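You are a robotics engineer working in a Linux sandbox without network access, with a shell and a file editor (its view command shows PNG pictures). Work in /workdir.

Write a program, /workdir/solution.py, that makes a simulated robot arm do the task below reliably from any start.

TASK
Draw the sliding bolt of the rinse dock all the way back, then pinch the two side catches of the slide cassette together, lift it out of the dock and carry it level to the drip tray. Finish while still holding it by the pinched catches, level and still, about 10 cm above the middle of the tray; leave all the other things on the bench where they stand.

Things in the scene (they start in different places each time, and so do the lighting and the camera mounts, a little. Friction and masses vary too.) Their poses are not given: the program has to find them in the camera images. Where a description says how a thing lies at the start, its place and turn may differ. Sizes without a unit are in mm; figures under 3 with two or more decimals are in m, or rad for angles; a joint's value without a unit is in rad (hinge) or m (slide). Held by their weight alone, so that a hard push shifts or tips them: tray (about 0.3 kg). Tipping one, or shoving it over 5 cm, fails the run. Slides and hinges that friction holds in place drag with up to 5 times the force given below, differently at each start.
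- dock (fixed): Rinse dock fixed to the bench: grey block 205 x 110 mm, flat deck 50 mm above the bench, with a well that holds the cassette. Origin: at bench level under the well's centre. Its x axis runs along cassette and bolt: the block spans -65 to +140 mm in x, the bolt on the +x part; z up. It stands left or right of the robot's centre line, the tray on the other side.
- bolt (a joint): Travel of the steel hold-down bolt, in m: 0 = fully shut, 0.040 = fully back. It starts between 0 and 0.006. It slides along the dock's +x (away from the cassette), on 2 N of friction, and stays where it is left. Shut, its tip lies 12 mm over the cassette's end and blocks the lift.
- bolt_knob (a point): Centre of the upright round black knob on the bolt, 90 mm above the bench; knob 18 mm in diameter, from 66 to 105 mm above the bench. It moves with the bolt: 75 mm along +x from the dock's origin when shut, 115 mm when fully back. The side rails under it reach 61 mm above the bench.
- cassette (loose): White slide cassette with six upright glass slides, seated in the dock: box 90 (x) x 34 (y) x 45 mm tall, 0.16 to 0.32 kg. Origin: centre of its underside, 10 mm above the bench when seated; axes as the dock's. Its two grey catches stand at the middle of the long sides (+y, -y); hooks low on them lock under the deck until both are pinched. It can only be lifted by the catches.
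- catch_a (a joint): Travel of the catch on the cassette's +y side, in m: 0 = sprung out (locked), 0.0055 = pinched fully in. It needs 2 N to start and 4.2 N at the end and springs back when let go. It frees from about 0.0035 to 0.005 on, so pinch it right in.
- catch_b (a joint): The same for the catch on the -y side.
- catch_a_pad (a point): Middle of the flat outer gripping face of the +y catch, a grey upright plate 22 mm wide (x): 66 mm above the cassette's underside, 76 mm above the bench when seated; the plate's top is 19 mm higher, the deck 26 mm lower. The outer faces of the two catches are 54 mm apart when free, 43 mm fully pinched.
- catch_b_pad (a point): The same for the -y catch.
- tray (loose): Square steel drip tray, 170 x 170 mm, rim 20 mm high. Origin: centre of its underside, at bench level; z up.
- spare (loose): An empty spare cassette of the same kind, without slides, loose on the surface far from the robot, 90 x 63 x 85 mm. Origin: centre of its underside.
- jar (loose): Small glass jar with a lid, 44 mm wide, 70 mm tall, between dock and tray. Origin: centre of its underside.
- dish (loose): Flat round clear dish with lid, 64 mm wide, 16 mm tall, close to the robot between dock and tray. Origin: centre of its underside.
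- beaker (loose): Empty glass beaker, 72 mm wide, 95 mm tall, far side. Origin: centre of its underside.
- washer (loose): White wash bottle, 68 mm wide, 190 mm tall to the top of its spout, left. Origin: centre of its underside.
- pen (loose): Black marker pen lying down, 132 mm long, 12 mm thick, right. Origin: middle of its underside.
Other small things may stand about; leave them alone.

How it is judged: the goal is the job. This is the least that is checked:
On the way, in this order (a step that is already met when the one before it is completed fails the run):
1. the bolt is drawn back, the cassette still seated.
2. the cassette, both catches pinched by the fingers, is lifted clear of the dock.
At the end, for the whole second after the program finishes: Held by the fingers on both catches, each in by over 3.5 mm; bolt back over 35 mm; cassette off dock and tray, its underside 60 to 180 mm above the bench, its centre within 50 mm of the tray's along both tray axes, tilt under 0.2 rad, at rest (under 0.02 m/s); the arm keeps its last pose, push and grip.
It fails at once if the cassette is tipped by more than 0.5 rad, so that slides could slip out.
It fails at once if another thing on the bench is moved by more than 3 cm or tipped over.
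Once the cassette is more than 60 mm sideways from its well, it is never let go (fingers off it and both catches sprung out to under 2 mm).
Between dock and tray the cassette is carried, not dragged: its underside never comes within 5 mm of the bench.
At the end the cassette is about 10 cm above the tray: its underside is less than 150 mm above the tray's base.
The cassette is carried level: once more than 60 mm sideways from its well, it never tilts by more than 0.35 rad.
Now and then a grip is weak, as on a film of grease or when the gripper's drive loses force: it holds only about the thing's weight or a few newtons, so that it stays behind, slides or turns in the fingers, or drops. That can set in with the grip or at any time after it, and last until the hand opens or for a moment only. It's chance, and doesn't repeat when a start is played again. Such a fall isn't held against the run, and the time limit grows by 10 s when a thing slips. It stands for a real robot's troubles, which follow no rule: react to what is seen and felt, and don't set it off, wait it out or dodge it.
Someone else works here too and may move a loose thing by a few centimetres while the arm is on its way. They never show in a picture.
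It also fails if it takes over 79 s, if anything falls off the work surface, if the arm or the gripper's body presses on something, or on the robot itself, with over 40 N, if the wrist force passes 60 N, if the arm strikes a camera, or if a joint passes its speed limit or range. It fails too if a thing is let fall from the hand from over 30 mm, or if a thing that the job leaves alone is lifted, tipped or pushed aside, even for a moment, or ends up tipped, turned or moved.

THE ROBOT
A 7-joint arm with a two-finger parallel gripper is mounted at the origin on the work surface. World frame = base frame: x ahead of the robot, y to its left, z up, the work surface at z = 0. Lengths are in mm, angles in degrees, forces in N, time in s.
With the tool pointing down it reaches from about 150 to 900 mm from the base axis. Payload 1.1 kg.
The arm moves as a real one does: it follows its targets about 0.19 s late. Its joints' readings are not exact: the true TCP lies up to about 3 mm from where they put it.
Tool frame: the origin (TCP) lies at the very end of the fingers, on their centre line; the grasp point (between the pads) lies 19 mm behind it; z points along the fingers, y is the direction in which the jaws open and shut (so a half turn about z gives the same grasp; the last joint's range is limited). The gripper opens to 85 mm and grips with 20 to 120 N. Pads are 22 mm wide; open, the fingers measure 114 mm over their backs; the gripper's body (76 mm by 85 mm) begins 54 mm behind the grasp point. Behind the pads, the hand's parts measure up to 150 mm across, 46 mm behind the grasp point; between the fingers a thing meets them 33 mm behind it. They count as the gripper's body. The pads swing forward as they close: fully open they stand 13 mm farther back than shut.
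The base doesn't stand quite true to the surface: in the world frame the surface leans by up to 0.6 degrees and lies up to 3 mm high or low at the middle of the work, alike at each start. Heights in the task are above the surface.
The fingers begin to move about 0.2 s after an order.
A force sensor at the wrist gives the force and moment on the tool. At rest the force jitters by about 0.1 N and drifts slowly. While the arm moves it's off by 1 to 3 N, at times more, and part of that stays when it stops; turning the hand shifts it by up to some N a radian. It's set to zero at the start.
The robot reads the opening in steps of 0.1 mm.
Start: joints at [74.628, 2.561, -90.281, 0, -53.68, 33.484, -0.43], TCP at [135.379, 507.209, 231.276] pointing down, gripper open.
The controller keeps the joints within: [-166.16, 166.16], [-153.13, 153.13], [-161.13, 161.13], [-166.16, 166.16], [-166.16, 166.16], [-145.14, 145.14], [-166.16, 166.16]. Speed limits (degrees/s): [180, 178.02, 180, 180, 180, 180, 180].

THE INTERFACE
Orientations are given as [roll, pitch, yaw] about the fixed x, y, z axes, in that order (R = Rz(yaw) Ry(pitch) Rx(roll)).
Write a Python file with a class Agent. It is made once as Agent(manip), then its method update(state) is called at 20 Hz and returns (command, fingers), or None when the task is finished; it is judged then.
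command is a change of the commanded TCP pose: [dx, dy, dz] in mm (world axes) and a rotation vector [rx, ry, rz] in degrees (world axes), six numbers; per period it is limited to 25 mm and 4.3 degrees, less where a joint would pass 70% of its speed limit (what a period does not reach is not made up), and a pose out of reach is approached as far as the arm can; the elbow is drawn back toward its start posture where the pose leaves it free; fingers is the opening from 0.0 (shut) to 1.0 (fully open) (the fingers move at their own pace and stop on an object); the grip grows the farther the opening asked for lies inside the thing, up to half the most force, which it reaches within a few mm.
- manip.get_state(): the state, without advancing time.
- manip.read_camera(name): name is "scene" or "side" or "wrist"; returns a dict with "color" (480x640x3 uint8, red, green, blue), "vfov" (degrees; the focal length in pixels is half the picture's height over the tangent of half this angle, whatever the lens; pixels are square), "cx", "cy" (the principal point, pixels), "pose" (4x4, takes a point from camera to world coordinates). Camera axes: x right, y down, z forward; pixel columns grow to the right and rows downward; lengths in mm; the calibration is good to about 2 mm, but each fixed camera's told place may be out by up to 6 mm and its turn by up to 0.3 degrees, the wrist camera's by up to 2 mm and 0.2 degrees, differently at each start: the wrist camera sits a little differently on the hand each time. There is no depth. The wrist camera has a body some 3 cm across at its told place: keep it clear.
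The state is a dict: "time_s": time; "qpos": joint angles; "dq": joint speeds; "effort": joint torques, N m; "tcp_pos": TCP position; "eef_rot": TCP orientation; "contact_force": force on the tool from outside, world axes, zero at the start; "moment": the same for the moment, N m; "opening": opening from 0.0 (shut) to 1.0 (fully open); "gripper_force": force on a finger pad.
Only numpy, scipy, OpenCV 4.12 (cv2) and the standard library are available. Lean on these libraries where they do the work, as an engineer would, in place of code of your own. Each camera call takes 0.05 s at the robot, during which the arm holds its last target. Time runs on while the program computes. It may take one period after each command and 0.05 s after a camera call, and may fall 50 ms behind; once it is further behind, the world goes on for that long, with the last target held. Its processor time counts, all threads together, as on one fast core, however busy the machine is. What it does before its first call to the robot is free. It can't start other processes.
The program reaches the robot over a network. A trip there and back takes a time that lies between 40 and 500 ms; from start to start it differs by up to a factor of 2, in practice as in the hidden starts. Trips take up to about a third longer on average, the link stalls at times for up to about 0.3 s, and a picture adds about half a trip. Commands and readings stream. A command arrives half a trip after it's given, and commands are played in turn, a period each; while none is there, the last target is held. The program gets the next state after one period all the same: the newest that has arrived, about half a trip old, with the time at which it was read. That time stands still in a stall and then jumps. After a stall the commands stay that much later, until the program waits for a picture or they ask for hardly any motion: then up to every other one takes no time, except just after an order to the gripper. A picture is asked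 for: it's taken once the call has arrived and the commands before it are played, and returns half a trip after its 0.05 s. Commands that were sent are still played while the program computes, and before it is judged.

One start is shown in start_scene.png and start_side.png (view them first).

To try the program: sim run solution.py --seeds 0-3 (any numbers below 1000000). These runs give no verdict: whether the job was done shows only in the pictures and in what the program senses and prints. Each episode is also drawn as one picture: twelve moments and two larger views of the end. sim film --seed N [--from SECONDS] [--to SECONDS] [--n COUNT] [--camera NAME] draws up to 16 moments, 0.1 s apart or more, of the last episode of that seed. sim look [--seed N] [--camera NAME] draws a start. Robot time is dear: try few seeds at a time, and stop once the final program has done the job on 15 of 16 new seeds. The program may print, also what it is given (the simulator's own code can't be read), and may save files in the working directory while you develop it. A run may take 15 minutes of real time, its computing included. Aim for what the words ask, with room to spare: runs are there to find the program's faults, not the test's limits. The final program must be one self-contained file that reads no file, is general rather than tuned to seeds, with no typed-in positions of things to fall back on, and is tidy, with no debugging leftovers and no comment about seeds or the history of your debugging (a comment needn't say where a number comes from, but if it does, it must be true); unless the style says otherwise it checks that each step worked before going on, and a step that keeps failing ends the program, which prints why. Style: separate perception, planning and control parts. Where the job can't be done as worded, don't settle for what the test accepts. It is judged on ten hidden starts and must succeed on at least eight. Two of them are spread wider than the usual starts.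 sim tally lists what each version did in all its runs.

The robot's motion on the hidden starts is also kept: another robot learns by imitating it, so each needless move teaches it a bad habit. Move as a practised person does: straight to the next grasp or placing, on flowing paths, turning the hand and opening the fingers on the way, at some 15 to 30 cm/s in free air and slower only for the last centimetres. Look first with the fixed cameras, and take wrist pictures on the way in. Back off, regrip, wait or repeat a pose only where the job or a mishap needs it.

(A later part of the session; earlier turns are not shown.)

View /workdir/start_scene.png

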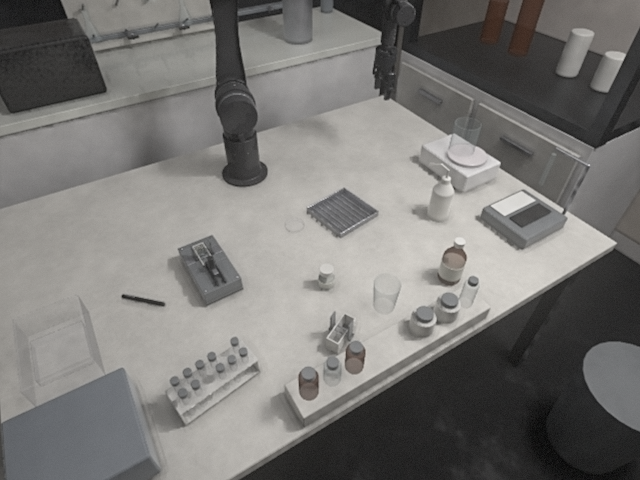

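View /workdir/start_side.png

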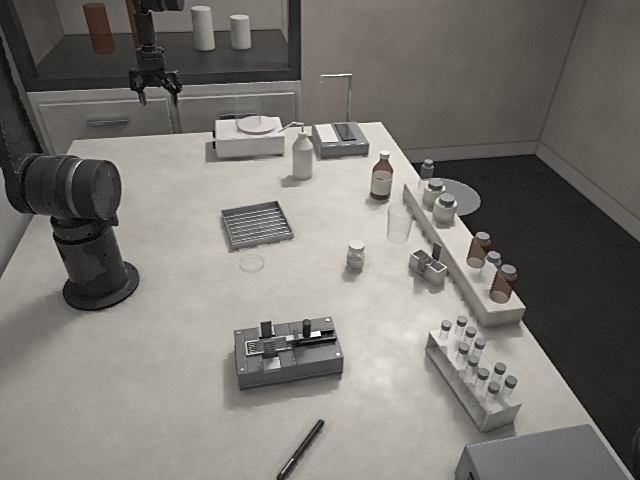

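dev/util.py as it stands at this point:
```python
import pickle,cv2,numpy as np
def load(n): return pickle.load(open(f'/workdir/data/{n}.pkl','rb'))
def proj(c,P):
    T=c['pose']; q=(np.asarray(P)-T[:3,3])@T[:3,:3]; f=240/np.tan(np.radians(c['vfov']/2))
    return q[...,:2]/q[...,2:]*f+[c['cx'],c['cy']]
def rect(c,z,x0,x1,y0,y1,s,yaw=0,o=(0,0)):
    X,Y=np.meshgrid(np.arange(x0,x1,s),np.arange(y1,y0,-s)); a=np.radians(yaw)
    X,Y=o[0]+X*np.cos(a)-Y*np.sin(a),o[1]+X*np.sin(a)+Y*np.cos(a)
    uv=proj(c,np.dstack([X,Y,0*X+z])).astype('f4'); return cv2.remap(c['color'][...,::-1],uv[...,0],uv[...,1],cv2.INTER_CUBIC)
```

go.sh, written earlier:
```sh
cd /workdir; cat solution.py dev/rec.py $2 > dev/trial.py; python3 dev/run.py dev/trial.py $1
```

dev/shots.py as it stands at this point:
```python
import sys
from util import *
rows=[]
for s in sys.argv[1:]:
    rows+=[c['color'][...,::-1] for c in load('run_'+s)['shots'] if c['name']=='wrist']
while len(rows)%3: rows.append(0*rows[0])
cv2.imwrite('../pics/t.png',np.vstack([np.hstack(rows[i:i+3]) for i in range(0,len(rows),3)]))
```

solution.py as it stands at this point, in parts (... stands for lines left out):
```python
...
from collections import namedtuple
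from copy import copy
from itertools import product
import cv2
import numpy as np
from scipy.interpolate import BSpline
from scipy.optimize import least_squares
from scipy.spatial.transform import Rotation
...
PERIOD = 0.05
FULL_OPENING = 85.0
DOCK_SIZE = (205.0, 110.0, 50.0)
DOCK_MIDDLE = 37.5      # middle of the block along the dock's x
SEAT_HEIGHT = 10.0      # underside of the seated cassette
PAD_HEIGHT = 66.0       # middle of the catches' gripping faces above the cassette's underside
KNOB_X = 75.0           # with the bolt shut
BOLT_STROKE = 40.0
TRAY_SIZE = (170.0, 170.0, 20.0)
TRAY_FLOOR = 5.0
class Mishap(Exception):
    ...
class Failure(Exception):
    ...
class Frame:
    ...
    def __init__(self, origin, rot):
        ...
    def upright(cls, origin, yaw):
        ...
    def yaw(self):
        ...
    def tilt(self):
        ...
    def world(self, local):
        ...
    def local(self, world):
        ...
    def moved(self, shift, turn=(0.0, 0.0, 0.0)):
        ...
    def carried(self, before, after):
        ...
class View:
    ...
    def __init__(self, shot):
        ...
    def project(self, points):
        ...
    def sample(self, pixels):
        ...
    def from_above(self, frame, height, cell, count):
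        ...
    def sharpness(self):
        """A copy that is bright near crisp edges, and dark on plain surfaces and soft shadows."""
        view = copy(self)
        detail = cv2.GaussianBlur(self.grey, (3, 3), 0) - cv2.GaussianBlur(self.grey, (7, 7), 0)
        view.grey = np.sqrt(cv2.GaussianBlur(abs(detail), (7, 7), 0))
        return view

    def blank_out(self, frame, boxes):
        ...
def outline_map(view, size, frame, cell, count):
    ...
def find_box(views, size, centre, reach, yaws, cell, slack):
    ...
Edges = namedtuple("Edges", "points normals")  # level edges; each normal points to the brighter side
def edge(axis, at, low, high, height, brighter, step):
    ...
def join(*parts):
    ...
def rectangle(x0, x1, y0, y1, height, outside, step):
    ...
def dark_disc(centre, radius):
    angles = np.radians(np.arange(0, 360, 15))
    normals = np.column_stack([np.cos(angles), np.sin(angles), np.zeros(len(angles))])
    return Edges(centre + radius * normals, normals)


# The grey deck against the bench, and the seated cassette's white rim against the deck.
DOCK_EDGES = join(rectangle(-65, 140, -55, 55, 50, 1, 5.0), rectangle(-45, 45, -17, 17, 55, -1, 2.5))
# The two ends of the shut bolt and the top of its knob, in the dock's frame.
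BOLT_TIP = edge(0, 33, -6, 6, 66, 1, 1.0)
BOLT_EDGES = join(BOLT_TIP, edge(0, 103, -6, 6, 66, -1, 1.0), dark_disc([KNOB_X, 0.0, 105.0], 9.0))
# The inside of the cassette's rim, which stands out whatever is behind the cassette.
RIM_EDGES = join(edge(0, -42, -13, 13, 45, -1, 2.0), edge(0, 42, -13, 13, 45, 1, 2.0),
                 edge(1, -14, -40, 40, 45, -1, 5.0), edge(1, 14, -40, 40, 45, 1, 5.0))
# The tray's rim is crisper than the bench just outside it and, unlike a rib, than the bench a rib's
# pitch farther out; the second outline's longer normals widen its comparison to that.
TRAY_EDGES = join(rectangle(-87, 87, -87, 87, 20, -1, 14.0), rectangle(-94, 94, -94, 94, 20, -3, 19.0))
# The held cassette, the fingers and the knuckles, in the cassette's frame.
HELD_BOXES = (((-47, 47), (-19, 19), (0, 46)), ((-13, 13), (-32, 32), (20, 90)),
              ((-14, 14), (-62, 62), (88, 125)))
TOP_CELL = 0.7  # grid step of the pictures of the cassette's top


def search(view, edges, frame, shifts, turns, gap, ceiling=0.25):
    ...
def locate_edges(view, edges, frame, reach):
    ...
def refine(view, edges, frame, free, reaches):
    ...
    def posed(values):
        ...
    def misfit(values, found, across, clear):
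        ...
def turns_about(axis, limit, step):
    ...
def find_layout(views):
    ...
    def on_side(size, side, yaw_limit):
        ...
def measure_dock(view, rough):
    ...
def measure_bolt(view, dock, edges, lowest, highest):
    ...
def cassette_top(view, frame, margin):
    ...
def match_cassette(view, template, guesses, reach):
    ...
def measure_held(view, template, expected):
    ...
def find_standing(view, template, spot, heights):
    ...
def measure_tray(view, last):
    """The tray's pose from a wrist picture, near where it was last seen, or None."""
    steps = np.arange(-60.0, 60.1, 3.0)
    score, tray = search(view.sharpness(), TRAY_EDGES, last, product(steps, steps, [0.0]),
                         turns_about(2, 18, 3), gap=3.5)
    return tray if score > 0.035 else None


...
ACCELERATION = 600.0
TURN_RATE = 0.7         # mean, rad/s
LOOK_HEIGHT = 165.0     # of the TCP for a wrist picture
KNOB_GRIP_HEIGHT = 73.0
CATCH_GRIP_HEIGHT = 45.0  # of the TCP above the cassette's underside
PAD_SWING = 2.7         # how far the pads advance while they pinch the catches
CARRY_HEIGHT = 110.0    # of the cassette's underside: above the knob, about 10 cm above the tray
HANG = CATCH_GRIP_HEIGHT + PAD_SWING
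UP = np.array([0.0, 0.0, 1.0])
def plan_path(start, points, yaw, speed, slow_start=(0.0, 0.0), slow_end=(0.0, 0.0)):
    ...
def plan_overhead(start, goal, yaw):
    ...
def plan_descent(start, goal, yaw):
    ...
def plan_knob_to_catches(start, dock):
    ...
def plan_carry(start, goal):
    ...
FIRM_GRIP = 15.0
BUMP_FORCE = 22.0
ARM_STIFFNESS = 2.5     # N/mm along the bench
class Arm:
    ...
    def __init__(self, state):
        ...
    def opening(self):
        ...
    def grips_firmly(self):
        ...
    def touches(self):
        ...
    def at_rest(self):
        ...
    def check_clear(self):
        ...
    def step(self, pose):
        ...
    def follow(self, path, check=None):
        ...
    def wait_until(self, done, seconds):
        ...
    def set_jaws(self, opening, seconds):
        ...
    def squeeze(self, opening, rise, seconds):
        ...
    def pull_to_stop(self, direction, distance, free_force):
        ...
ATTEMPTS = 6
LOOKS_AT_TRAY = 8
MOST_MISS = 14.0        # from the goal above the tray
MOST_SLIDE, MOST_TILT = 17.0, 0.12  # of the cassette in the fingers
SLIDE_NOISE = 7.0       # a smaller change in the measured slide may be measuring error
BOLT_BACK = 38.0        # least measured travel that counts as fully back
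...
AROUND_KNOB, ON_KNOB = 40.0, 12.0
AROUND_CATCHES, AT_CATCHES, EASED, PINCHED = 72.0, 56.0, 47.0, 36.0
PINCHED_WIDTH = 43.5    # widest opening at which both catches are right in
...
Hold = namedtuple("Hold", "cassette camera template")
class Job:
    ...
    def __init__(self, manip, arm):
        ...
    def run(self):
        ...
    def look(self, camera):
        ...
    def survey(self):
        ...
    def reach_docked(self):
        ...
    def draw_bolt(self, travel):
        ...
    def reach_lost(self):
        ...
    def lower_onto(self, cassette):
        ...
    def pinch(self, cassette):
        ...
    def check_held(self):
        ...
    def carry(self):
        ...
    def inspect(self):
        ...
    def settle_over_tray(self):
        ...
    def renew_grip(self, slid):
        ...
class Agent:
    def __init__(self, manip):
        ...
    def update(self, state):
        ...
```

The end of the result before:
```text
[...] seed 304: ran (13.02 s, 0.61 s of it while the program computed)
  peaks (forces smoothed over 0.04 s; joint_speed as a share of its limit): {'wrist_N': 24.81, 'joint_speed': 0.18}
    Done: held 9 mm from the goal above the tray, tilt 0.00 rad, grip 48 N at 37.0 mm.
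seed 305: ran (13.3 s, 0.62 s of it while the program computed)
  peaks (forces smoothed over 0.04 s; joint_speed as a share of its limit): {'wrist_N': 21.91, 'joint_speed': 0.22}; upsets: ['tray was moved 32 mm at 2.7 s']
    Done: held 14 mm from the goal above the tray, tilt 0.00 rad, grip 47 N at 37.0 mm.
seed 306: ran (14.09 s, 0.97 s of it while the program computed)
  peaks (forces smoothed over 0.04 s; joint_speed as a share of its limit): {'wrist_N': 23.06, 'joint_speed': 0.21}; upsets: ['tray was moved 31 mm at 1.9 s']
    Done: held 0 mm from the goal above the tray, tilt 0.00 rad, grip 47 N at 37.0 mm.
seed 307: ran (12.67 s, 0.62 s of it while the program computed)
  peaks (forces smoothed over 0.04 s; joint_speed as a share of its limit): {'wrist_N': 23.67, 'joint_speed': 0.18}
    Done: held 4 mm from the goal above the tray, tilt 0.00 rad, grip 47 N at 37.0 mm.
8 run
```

```bash
cd /workdir; sim run solution.py --seeds 308-315 | grep -v -e printed -e drawn; python3 - <<'E'
import cv2,glob,numpy as np
ims=[]
for s in range(300,316):
    im=cv2.imread(sorted(glob.glob(f'pics/film_*_{s}.png'))[-1])[675:]; im=cv2.resize(np.hstack([im[:,100:560],im[80:,730:1100][:370].repeat(1,0) if 0 else im[:,700:1120]]),None,fx=.55,fy=.55,interpolation=cv2.INTER_AREA)
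    cv2.putText(im,str(s),(4,18),0,.6,(0,0,255),2); ims.append(im)
cv2.imwrite('pics/t.png',np.vstack([np.hstack(ims[i:i+4]) for i in range(0,16,4)]))
E
```

View /workdir/pics/t.png

```text
seed 308: ran (14.27 s, 0.97 s of it while the program computed)
  peaks (forces smoothed over 0.04 s; joint_speed as a share of its limit): {'wrist_N': 20.17, 'joint_speed': 0.23}; upsets: ['tray was moved 21 mm at 2.4 s']
    Done: held 0 mm from the goal above the tray, tilt 0.00 rad, grip 47 N at 37.0 mm.
seed 309: ran (12.48 s, 0.65 s of it while the program computed)
  peaks (forces smoothed over 0.04 s; joint_speed as a share of its limit): {'wrist_N': 24.18, 'joint_speed': 0.18}
    Done: held 9 mm from the goal above the tray, tilt 0.00 rad, grip 47 N at 37.0 mm.
seed 310: ran (12.73 s, 0.62 s of it while the program computed)
  peaks (forces smoothed over 0.04 s; joint_speed as a share of its limit): {'wrist_N': 22.84, 'joint_speed': 0.18}
    Done: held 7 mm from the goal above the tray, tilt 0.00 rad, grip 47 N at 37.0 mm.
seed 311: ran (12.01 s, 0.68 s of it while the program computed)
  peaks (forces smoothed over 0.04 s; joint_speed as a share of its limit): {'wrist_N': 23.9, 'joint_speed': 0.17}
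    Done: held 0 mm from the goal above the tray, tilt 0.00 rad, grip 49 N at 37.0 mm.
seed 312: ran (13.8 s, 0.97 s of it while the program computed)
  peaks (forces smoothed over 0.04 s; joint_speed as a share of its limit): {'wrist_N': 21.11, 'joint_speed': 0.18}; upsets: ['tray was moved 31 mm at 10.1 s']
    Done: held 0 mm from the goal above the tray, tilt 0.00 rad, grip 47 N at 37.0 mm.
seed 313: ran (14.05 s, 0.86 s of it while the program computed)
  peaks (forces smoothed over 0.04 s; joint_speed as a share of its limit): {'wrist_N': 19.14, 'joint_speed': 0.17}; upsets: ['tray was moved 16 mm at 10.2 s']
    Done: held 0 mm from the goal above the tray, tilt 0.00 rad, grip 46 N at 37.0 mm.
seed 314: ran (13.83 s, 0.82 s of it while the program computed)
  peaks (forces smoothed over 0.04 s; joint_speed as a share of its limit): {'wrist_N': 19.46, 'joint_speed': 0.22}; upsets: ['tray was moved 18 mm at 10.4 s']
    Done: held 0 mm from the goal above the tray, tilt 0.00 rad, grip 46 N at 36.9 mm.
seed 315: ran (12.82 s, 0.65 s of it while the program computed)
  peaks (forces smoothed over 0.04 s; joint_speed as a share of its limit): {'wrist_N': 23.69, 'joint_speed': 0.17}
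    Done: held 9 mm from the goal above the tray, tilt 0.00 rad, grip 48 N at 37.0 mm.
8 run
```

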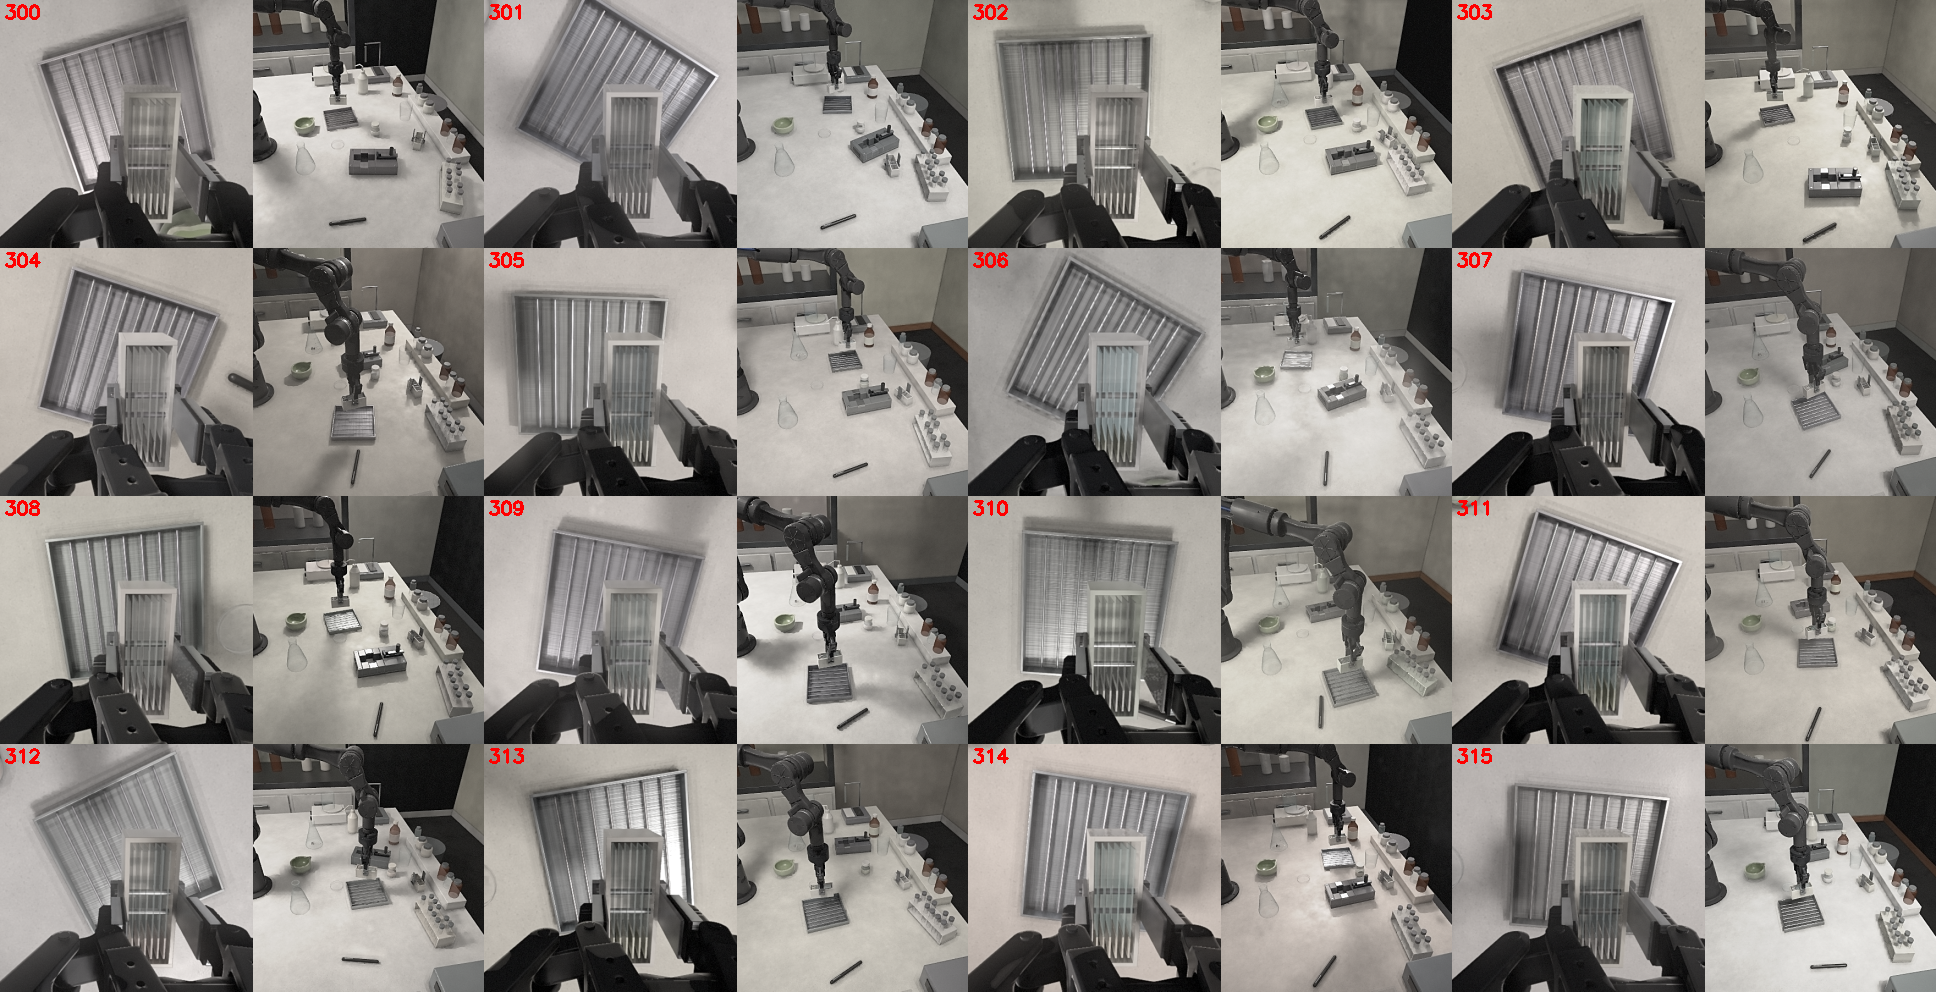

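```bash
cd /workdir; sh dev/go.sh 302 | grep -e tray; sh dev/go.sh 305 | grep -e tray; cd dev; cat > t11.py <<'E'
import sys,time; sys.path.insert(0,'/workdir')
from util import *
import solution as so
from solution import *
np.set_printoptions(precision=0,suppress=True)
R=lambda at,k,st:rectangle(-at,at,-at,at,20,-k,st)
cases=[]
for s in list(range(1,15))+[203,207,302,305]:
    d=load(f'run_{s}'); S=d['shots']; W=[c for c in S if c['name']=='wrist']; dock=Frame.upright(*d['dock']); _,tray=find_layout([View(c) for c in S[:2]])
    k=[i for i,c in enumerate(W) if abs(c['pose'][2,3]-201)<6][0 if s>2 else -1]; ref=View(W[k])
    for c in W[k+1:]:
        if c['pose'][2,3]<285 or np.linalg.norm(c['pose'][:2,3]-tray.origin[:2])>140 or c['st']['opening']>.5: continue
        v=View(c); v.blank_out(dock.moved([0,0,7.3]).carried(ref.camera,v.camera),HELD_BOXES); cases.append((s,v,tray,c))
pickle.dump(cases,open('cases.pkl','wb'))
ims=[]
for s,v,tray,c in cases:
    if s>300:
        sh=np.nan_to_num(v.sharpness().grey); im=c['color'][...,::-1].copy(); t=measure_tray(v,tray)
        cv2.polylines(im,[v.project(t.world([[85,85,20],[85,-85,20],[-85,-85,20],[-85,85,20]])).round().astype('i4')],True,(0,0,255))
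        ims.append(np.hstack([im,cv2.cvtColor((sh*900).clip(0,255).astype('u1'),cv2.COLOR_GRAY2BGR)]))
cv2.imwrite('../pics/t.png',np.vstack(ims))
E
python3 t11.py
```

View /workdir/pics/t.png

```text
  peaks (forces smoothed over 0.04 s; joint_speed as a share of its limit): {'wrist_N': 18.31, 'joint_speed': 0.22}; upsets: ['tray was moved 35 mm at 3.3 s']
      . measure_tray [-42.  -9.   0.]
      . measure_tray [0. 0. 0.]
    Done: held 0 mm from the goal above the tray, tilt 0.00 rad, grip 46 N at 37.0 mm.
    END t=13.2 open 37.0 g 46 tcp-tray [  0.   0. 160.]
  peaks (forces smoothed over 0.04 s; joint_speed as a share of its limit): {'wrist_N': 22.61, 'joint_speed': 0.22}; upsets: ['tray was moved 32 mm at 2.8 s']
      . measure_tray [-12.   6.   0.]
    Done: held 14 mm from the goal above the tray, tilt 0.00 rad, grip 47 N at 37.0 mm.
    END t=12.0 open 37.0 g 47 tcp-tray [ 12.  -6. 159.]
```

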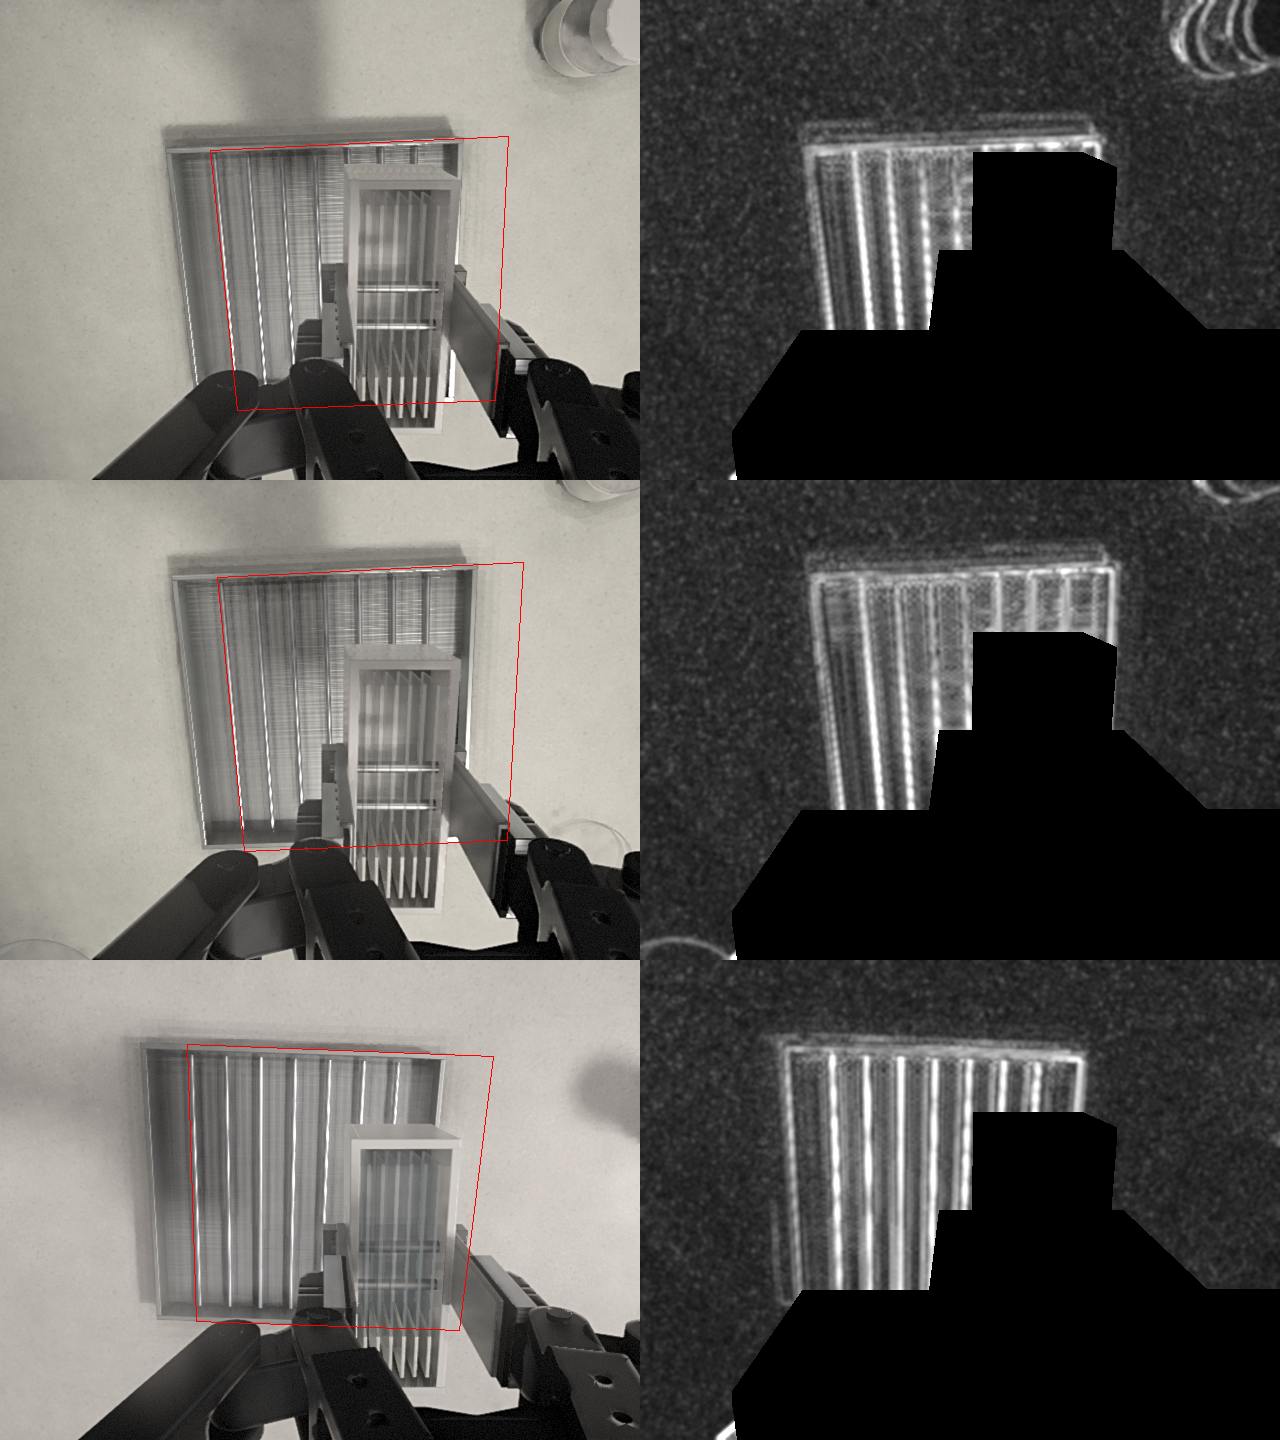

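```bash
cd /workdir/dev; cat > t12.py <<'E'
import sys,time; sys.path.insert(0,'/workdir')
from util import *
from solution import *
np.set_printoptions(precision=0,suppress=True)
R=lambda at,k,st:rectangle(-at,at,-at,at,20,-k,st)
cases=pickle.load(open('cases.pkl','rb')); E2=join(R(87,1,14),R(96.5,3.7,19)); E3=join(R(87,1,19),R(96.5,3.7,14))
VAR=[(E2,.17),(E2,.14),(E2,.115),(E3,.14)]
st=np.arange(-60,60.1,3); G=np.array(list(product(st,st,[0.])))
for s,v,tray,c in cases:
    out=[]
    for E,cap in VAR:
        sh=v.sharpness(); sh.grey=np.minimum(sh.grey,cap)
        a,t=search(sh,E,tray,G,turns_about(2,18,3),3.5); far=np.linalg.norm(tray.world(G)-t.origin,axis=1)>14
        b=search(sh,E,tray,G[far],turns_about(2,18,3),3.5)[0]
        out.append('%-12s %.3f %.2f'%(tray.local(t.origin)[:2],a,b/a))
    none=search(sh,E,tray.moved([200,0,0]),G,turns_about(2,18,3),3.5)[0]
    print('%3d'%s,*out,'%.3f'%none,sep=' | ')
E
python3 t12.py
```

```text
  1 | [-3.  6.]    0.050 0.71 | [-6.  9.]    0.040 0.83 | [-6.  9.]    0.028 0.91 | [-6.  6.]    0.039 0.81 | 0.011
  2 | [ 12. -12.]  0.060 0.80 | [ 12. -12.]  0.047 0.81 | [ 12. -12.]  0.032 0.84 | [ 12. -12.]  0.043 0.90 | 0.013
  3 | [-21.  27.]  0.055 0.61 | [-21.  27.]  0.040 0.65 | [-18.  30.]  0.028 0.68 | [-21.  27.]  0.038 0.74 | 0.009
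  3 | [-21.  27.]  0.060 0.63 | [-21.  27.]  0.043 0.68 | [-21.  27.]  0.028 0.72 | [-21.  24.]  0.044 0.73 | 0.011
  4 | [-0.  3.]    0.058 0.77 | [-0.  3.]    0.047 0.78 | [3. 3.]      0.033 0.74 | [3. 0.]      0.043 0.90 | 0.012
  5 | [ 3. -3.]    0.057 0.69 | [ 6. -3.]    0.043 0.78 | [ 6. -3.]    0.032 0.79 | [ 6. -3.]    0.043 0.88 | 0.010
  5 | [ 9. -3.]    0.054 0.90 | [ 6. -3.]    0.043 0.77 | [ 9. -0.]    0.031 0.82 | [ 6. -3.]    0.043 0.87 | 0.011
  6 | [-9. -3.]    0.060 0.72 | [-9. -3.]    0.045 0.74 | [-6. -3.]    0.032 0.76 | [-9. -3.]    0.046 0.76 | 0.010
  6 | [-9. -3.]    0.058 0.70 | [-9. -3.]    0.044 0.71 | [-9.  0.]    0.031 0.73 | [-9. -3.]    0.045 0.74 | 0.011
  7 | [ 3. -6.]    0.058 0.71 | [ 3. -6.]    0.044 0.72 | [ 3. -6.]    0.029 0.82 | [ 3. -6.]    0.044 0.82 | 0.010
  7 | [-0. -6.]    0.058 0.72 | [ 3. -6.]    0.044 0.79 | [ 3. -6.]    0.031 0.80 | [ 3. -6.]    0.044 0.82 | 0.012
  7 | [-0. -6.]    0.059 0.75 | [ 3. -6.]    0.043 0.79 | [ 3. -6.]    0.029 0.89 | [ 3. -6.]    0.043 0.86 | 0.012
  8 | [-6. 12.]    0.057 0.64 | [-6. 12.]    0.040 0.68 | [-6. 12.]    0.026 0.81 | [-6. 12.]    0.041 0.71 | 0.009
  8 | [-6. 15.]    0.051 0.71 | [-6. 15.]    0.036 0.70 | [-6. 18.]    0.024 0.80 | [-6. 15.]    0.036 0.73 | 0.009
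  8 | [-6. 15.]    0.052 0.69 | [-6. 15.]    0.037 0.72 | [-3. 18.]    0.025 0.67 | [-6. 12.]    0.038 0.72 | 0.009
  8 | [-6. 15.]    0.058 0.73 | [-6. 12.]    0.042 0.76 | [-6. 15.]    0.027 0.89 | [-3. 12.]    0.044 0.70 | 0.010
  8 | [-6. 12.]    0.056 0.67 | [-6. 12.]    0.040 0.69 | [-6. 12.]    0.026 0.81 | [-6. 15.]    0.040 0.73 | 0.011
  9 | [-18. -12.]  0.058 0.61 | [-18. -12.]  0.044 0.62 | [-18.  -9.]  0.032 0.71 | [-18.  -9.]  0.043 0.74 | 0.008
 10 | [-6. -6.]    0.058 0.64 | [-6. -6.]    0.044 0.66 | [-6. -6.]    0.030 0.68 | [-6. -6.]    0.044 0.77 | 0.008
 11 | [-12.  -3.]  0.062 0.72 | [-12.  -3.]  0.049 0.78 | [-12.  -3.]  0.036 0.83 | [-15.  -3.]  0.048 0.84 | 0.010
 12 | [-3.  3.]    0.060 0.63 | [-3.  3.]    0.046 0.64 | [-3.  3.]    0.032 0.66 | [-3.  3.]    0.046 0.69 | 0.009
 13 | [-15. -30.]  0.060 0.66 | [-15. -30.]  0.046 0.67 | [-15. -30.]  0.032 0.71 | [-15. -30.]  0.045 0.73 | 0.009
 13 | [-15. -30.]  0.065 0.67 | [-15. -33.]  0.048 0.71 | [-15. -33.]  0.034 0.75 | [-15. -30.]  0.049 0.71 | 0.011
 14 | [-0. -3.]    0.062 0.68 | [-0. -3.]    0.047 0.73 | [ 3. -3.]    0.033 0.76 | [-0. -3.]    0.044 0.82 | 0.012
203 | [-27.  18.]  0.051 0.71 | [-27.  18.]  0.039 0.78 | [-27.  18.]  0.028 0.85 | [-27.  18.]  0.040 0.75 | 0.008
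203 | [-27.  18.]  0.054 0.83 | [-30.  18.]  0.043 0.86 | [-27.  18.]  0.031 0.92 | [-30.  18.]  0.042 0.78 | 0.008
203 | [-30.  18.]  0.059 0.80 | [-30.  18.]  0.044 0.84 | [-27.  18.]  0.031 0.90 | [-30.  18.]  0.044 0.76 | 0.009
207 | [15.  3.]    0.053 0.84 | [15.  3.]    0.040 0.88 | [18.  3.]    0.028 0.91 | [18.  3.]    0.039 1.00 | 0.013
207 | [18.  3.]    0.052 0.77 | [18.  3.]    0.040 0.81 | [18.  6.]    0.028 0.86 | [18.  3.]    0.040 0.89 | 0.014
302 | [-39.  18.]  0.038 0.74 | [-39.  18.]  0.030 0.71 | [-39.  18.]  0.021 0.77 | [-39.  18.]  0.030 0.74 | 0.007
302 | [-39.  18.]  0.048 0.63 | [-39.  18.]  0.039 0.62 | [-39.  18.]  0.028 0.63 | [-39.  15.]  0.036 0.78 | 0.004
305 | [-12.  30.]  0.045 0.72 | [-9. 30.]    0.038 0.68 | [-9. 33.]    0.029 0.67 | [-9. 30.]    0.037 0.71 | 0.008
```

```bash
cd /workdir; python3 - <<'E'
s=open('solution.py').read()
s=s.replace("rectangle(-94, 94, -94, 94, 20, -3, 19.0)","rectangle(-96.5, 96.5, -96.5, 96.5, 20, -3.7, 19.0)")
s=s.replace('''# The tray's rim is crisper than the bench just outside it and, unlike a rib, than the bench a rib's
# pitch farther out; the second outline's longer normals widen its comparison to that.''','''# The tray's rim is crisper than what lies 7 mm and 26 mm outside it; the outermost rib is not, as it
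# has the rim 26 mm away. The second outline's longer normals make the wider comparison.''')
s=s.replace("np.sqrt(cv2.GaussianBlur(abs(detail), (7, 7), 0))","np.sqrt(cv2.GaussianBlur(abs(detail), (7, 7), 0)).clip(max=0.17)  # glints count no extra")
s=s.replace("score > 0.035","score > 0.02")
open('solution.py','w').write(s)
E
awk 'length>120' solution.py; sim run solution.py --seeds 400-407 | grep -v -e printed -e drawn;  sim run solution.py --seeds 408-415 | grep -v -e printed -e drawn; python3 - <<'E'
import cv2,glob,numpy as np
ims=[]
for s in range(400,416):
    im=cv2.imread(sorted(glob.glob(f'pics/film_*_{s}.png'))[-1])[675:]; im=cv2.resize(np.hstack([im[:,100:560],im[:,700:1120]]),None,fx=.55,fy=.55,interpolation=cv2.INTER_AREA)
    cv2.drawMarker(im,(133,102),(0,0,255),0,12); cv2.putText(im,str(s),(4,18),0,.6,(0,0,255),2); ims.append(im)
cv2.imwrite('pics/t.png',np.vstack([np.hstack(ims[i:i+4]) for i in range(0,16,4)]))
E
```

View /workdir/pics/t.png

```text
seed 400: ran (14.97 s, 0.61 s of it while the program computed)
  peaks (forces smoothed over 0.04 s; joint_speed as a share of its limit): {'wrist_N': 23.81, 'joint_speed': 0.28}
    Done: held 4 mm from the goal above the tray, tilt 0.00 rad, grip 47 N at 37.0 mm.
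seed 401: ran (13.04 s, 0.97 s of it while the program computed)
  peaks (forces smoothed over 0.04 s; joint_speed as a share of its limit): {'wrist_N': 22.47, 'joint_speed': 0.18}; upsets: ['tray was moved 19 mm at 9.7 s']
    Done: held 3 mm from the goal above the tray, tilt 0.00 rad, grip 47 N at 37.0 mm.
seed 402: ran (14.72 s, 0.97 s of it while the program computed)
  peaks (forces smoothed over 0.04 s; joint_speed as a share of its limit): {'wrist_N': 21.36, 'joint_speed': 0.22}; upsets: ['tray was moved 20 mm at 1.7 s']
    Done: held 0 mm from the goal above the tray, tilt 0.00 rad, grip 48 N at 37.0 mm.
seed 403: ran (14.89 s, 0.95 s of it while the program computed)
  peaks (forces smoothed over 0.04 s; joint_speed as a share of its limit): {'wrist_N': 18.76, 'joint_speed': 0.22}; upsets: ['tray was moved 28 mm at 11.1 s']
    Done: held 3 mm from the goal above the tray, tilt 0.00 rad, grip 47 N at 37.0 mm.
seed 404: ran (12.72 s, 0.62 s of it while the program computed)
  peaks (forces smoothed over 0.04 s; joint_speed as a share of its limit): {'wrist_N': 22.37, 'joint_speed': 0.18}; upsets: ['tray was moved 27 mm at 10.2 s']
    Done: held 13 mm from the goal above the tray, tilt 0.00 rad, grip 46 N at 36.9 mm.
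seed 405: ran (14.3 s, 0.62 s of it while the program computed)
  peaks (forces smoothed over 0.04 s; joint_speed as a share of its limit): {'wrist_N': 23.18, 'joint_speed': 0.26}
    Done: held 5 mm from the goal above the tray, tilt 0.00 rad, grip 47 N at 37.0 mm.
seed 406: ran (12.57 s, 0.63 s of it while the program computed)
  peaks (forces smoothed over 0.04 s; joint_speed as a share of its limit): {'wrist_N': 17.9, 'joint_speed': 0.18}
    Done: held 8 mm from the goal above the tray, tilt 0.00 rad, grip 49 N at 37.0 mm.
seed 407: ran (12.23 s, 0.6 s of it while the program computed)
  peaks (forces smoothed over 0.04 s; joint_speed as a share of its limit): {'wrist_N': 22.17, 'joint_speed': 0.19}
    Done: held 3 mm from the goal above the tray, tilt 0.00 rad, grip 46 N at 37.0 mm.
8 run
seed 408: ran (13.15 s, 0.96 s of it while the program computed)
  peaks (forces smoothed over 0.04 s; joint_speed as a share of its limit): {'wrist_N': 21.98, 'joint_speed': 0.19}; upsets: ['tray was moved 26 mm at 9.4 s']
    Done: held 0 mm from the goal above the tray, tilt 0.00 rad, grip 47 N at 37.0 mm.
seed 409: ran (13.52 s, 0.91 s of it while the program computed)
  peaks (forces smoothed over 0.04 s; joint_speed as a share of its limit): {'wrist_N': 26.38, 'joint_speed': 0.18}
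    Done: held 0 mm from the goal above the tray, tilt 0.00 rad, grip 47 N at 37.0 mm.
seed 410: ran (12.45 s, 0.67 s of it while the program computed)
  peaks (forces smoothed over 0.04 s; joint_speed as a share of its limit): {'wrist_N': 25.49, 'joint_speed': 0.18}
    Done: held 7 mm from the goal above the tray, tilt 0.00 rad, grip 48 N at 37.0 mm.
seed 411: ran (14.39 s, 1.01 s of it while the program computed)
  peaks (forces smoothed over 0.04 s; joint_speed as a share of its limit): {'wrist_N': 22.23, 'joint_speed': 0.22}; upsets: ['tray was moved 29 mm at 10.9 s']
    Done: held 3 mm from the goal above the tray, tilt 0.00 rad, grip 46 N at 37.0 mm.
seed 412: ran (12.2 s, 0.7 s of it while the program computed)
  peaks (forces smoothed over 0.04 s; joint_speed as a share of its limit): {'wrist_N': 23.17, 'joint_speed': 0.17}
    Done: held 7 mm from the goal above the tray, tilt 0.00 rad, grip 46 N at 37.0 mm.
seed 413: ran (13.52 s, 0.92 s of it while the program computed)
  peaks (forces smoothed over 0.04 s; joint_speed as a share of its limit): {'wrist_N': 22.03, 'joint_speed': 0.17}; upsets: ['tray was moved 29 mm at 10.1 s']
    Done: held 0 mm from the goal above the tray, tilt 0.00 rad, grip 48 N at 37.0 mm.
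seed 414: ran (13.24 s, 0.61 s of it while the program computed)
  peaks (forces smoothed over 0.04 s; joint_speed as a share of its limit): {'wrist_N': 23.84, 'joint_speed': 0.17}
    Done: held 10 mm from the goal above the tray, tilt 0.00 rad, grip 47 N at 37.0 mm.
seed 415: ran (13.42 s, 0.59 s of it while the program computed)
  peaks (forces smoothed over 0.04 s; joint_speed as a share of its limit): {'wrist_N': 24.98, 'joint_speed': 0.17}
    Done: held 10 mm from the goal above the tray, tilt 0.00 rad, grip 48 N at 37.0 mm.
8 run
```

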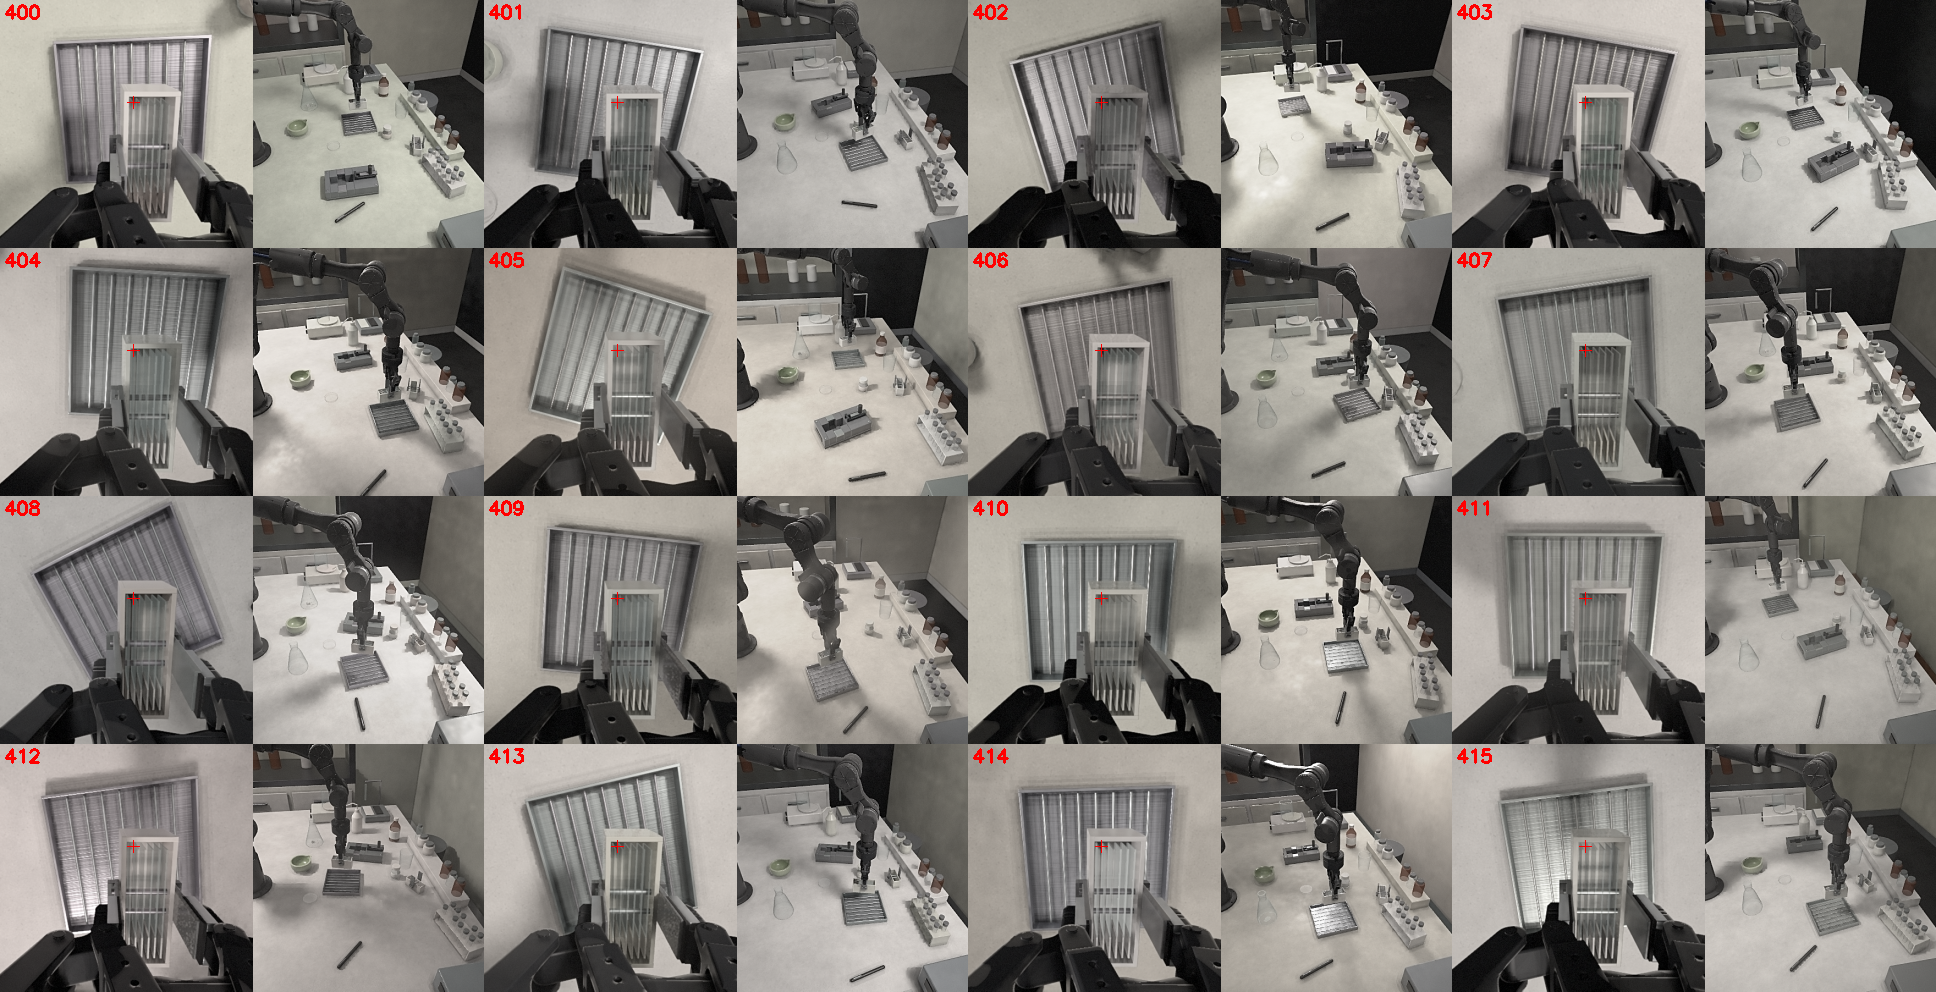

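```bash
cd /workdir; sim tally solution.py | tail -30; grep -n -i -E "seed|pickle|open\(|debug|print\(" solution.py; sed -n 1,40p solution.py; sed -n 172,200p solution.py; rm -rf __pycache__
```

```text
versions 1-11: 48 runs
version 12, dev/trial.py: 1 runs, on seeds 7; peak wrist force 32 N, highest fall 4 mm, largest shift of a thing to be left alone 0 mm
version 13, dev/trial.py: 1 runs, on seeds 3; peak wrist force 21 N, highest fall 0 mm, largest shift of a thing to be left alone 0 mm
version 14, dev/trial.py: 1 runs, on seeds 5; peak wrist force 21 N, highest fall 93 mm, largest shift of a thing to be left alone 0 mm
version 15, dev/trial.py: 2 runs, on seeds 5-6; peak wrist force 21 N, highest fall 0 mm, largest shift of a thing to be left alone 0 mm
version 16, dev/trial.py: 1 runs, on seeds 5; peak wrist force 21 N, highest fall 0 mm, largest shift of a thing to be left alone 0 mm
version 17, dev/trial.py: 1 runs, on seeds 8; peak wrist force 34 N, highest fall 0 mm, largest shift of a thing to be left alone 0 mm
version 18, solution.py: 8 runs, on seeds 100-107; peak wrist force 25 N, highest fall 0 mm, largest shift of a thing to be left alone 0 mm
version 19, solution.py: 8 runs, on seeds 200-207; peak wrist force 25 N, highest fall 0 mm, largest shift of a thing to be left alone 0 mm
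version 20, dev/trial.py: 2 runs, on seeds 203,207; peak wrist force 25 N, highest fall 0 mm, largest shift of a thing to be left alone 0 mm
version 21, solution.py: 16 runs, on seeds 300-315; peak wrist force 25 N, highest fall 0 mm, largest shift of a thing to be left alone 0 mm
version 22, dev/trial.py: 2 runs, on seeds 302,305; peak wrist force 23 N, highest fall 0 mm, largest shift of a thing to be left alone 0 mm
version 23, solution.py as it stands: 16 runs, on seeds 400-415; peak wrist force 26 N, highest fall 0 mm, largest shift of a thing to be left alone 0 mm
511:                print(f"Mishap: {mishap}.")
642:                print(f"Done: held {miss:.0f} mm from the goal above the tray, tilt {tilt:.2f} rad, "
649:        print("The cassette is slipping: renewing the grip in the tray.")
674:            print(f"Stopping: {failure}.")
"""Unbolt the slide cassette, pinch its catches and hold it level above the drip tray.

Lengths are in mm, angles in rad, forces in N and times in s unless said otherwise.
The parts are perception (edge models matched to pictures), planning (smooth timed paths),
control (command streaming and force checks) and the task that ties them together.
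"""
from collections import namedtuple
from copy import copy
from itertools import product

import cv2
import numpy as np
from scipy.interpolate import BSpline
from scipy.optimize import least_squares
from scipy.spatial.transform import Rotation

cv2.setNumThreads(1)

PERIOD = 0.05
FULL_OPENING = 85.0
DOCK_SIZE = (205.0, 110.0, 50.0)
DOCK_MIDDLE = 37.5      # middle of the block along the dock's x
SEAT_HEIGHT = 10.0      # underside of the seated cassette
PAD_HEIGHT = 66.0       # middle of the catches' gripping faces above the cassette's underside
KNOB_X = 75.0           # with the bolt shut
BOLT_STROKE = 40.0
TRAY_SIZE = (170.0, 170.0, 20.0)
TRAY_FLOOR = 5.0


class Mishap(Exception):
    """A step went wrong; the hand may open and try again."""


class Failure(Exception):
    """The job cannot go on."""


class Frame:
    """A rigid pose."""
def dark_disc(centre, radius):
    angles = np.radians(np.arange(0, 360, 15))
    normals = np.column_stack([np.cos(angles), np.sin(angles), np.zeros(len(angles))])
    return Edges(centre + radius * normals, normals)


# The grey deck against the bench, and the seated cassette's white rim against the deck.
DOCK_EDGES = join(rectangle(-65, 140, -55, 55, 50, 1, 5.0), rectangle(-45, 45, -17, 17, 55, -1, 2.5))
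# The two ends of the shut bolt and the top of its knob, in the dock's frame.
BOLT_TIP = edge(0, 33, -6, 6, 66, 1, 1.0)
BOLT_EDGES = join(BOLT_TIP, edge(0, 103, -6, 6, 66, -1, 1.0), dark_disc([KNOB_X, 0.0, 105.0], 9.0))
# The inside of the cassette's rim, which stands out whatever is behind the cassette.
RIM_EDGES = join(edge(0, -42, -13, 13, 45, -1, 2.0), edge(0, 42, -13, 13, 45, 1, 2.0),
                 edge(1, -14, -40, 40, 45, -1, 5.0), edge(1, 14, -40, 40, 45, 1, 5.0))
# The tray's rim is crisper than what lies 7 mm and 26 mm outside it; the outermost rib is not, as it
# has the rim 26 mm away. The second outline's longer normals make the wider comparison.
TRAY_EDGES = join(rectangle(-87, 87, -87, 87, 20, -1, 14.0), rectangle(-96.5, 96.5, -96.5, 96.5, 20, -3.7, 19.0))
# The held cassette, the fingers and the knuckles, in the cassette's frame.
HELD_BOXES = (((-47, 47), (-19, 19), (0, 46)), ((-13, 13), (-32, 32), (20, 90)),
              ((-14, 14), (-62, 62), (88, 125)))
TOP_CELL = 0.7  # grid step of the pictures of the cassette's top


def search(view, edges, frame, shifts, turns, gap, ceiling=0.25):
    """Of all shifts and turns of the frame, the one with most contrast across the edges: score, pose."""
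    origins = frame.world(list(shifts))
    best_score, best = -np.inf, None
    for rot in frame.rot @ Rotation.from_rotvec(list(turns)).as_matrix():
        bright, dark = (view.sample(view.project(origins[:, None] + (edges.points + side * edges.normals) @ rot.T))
```

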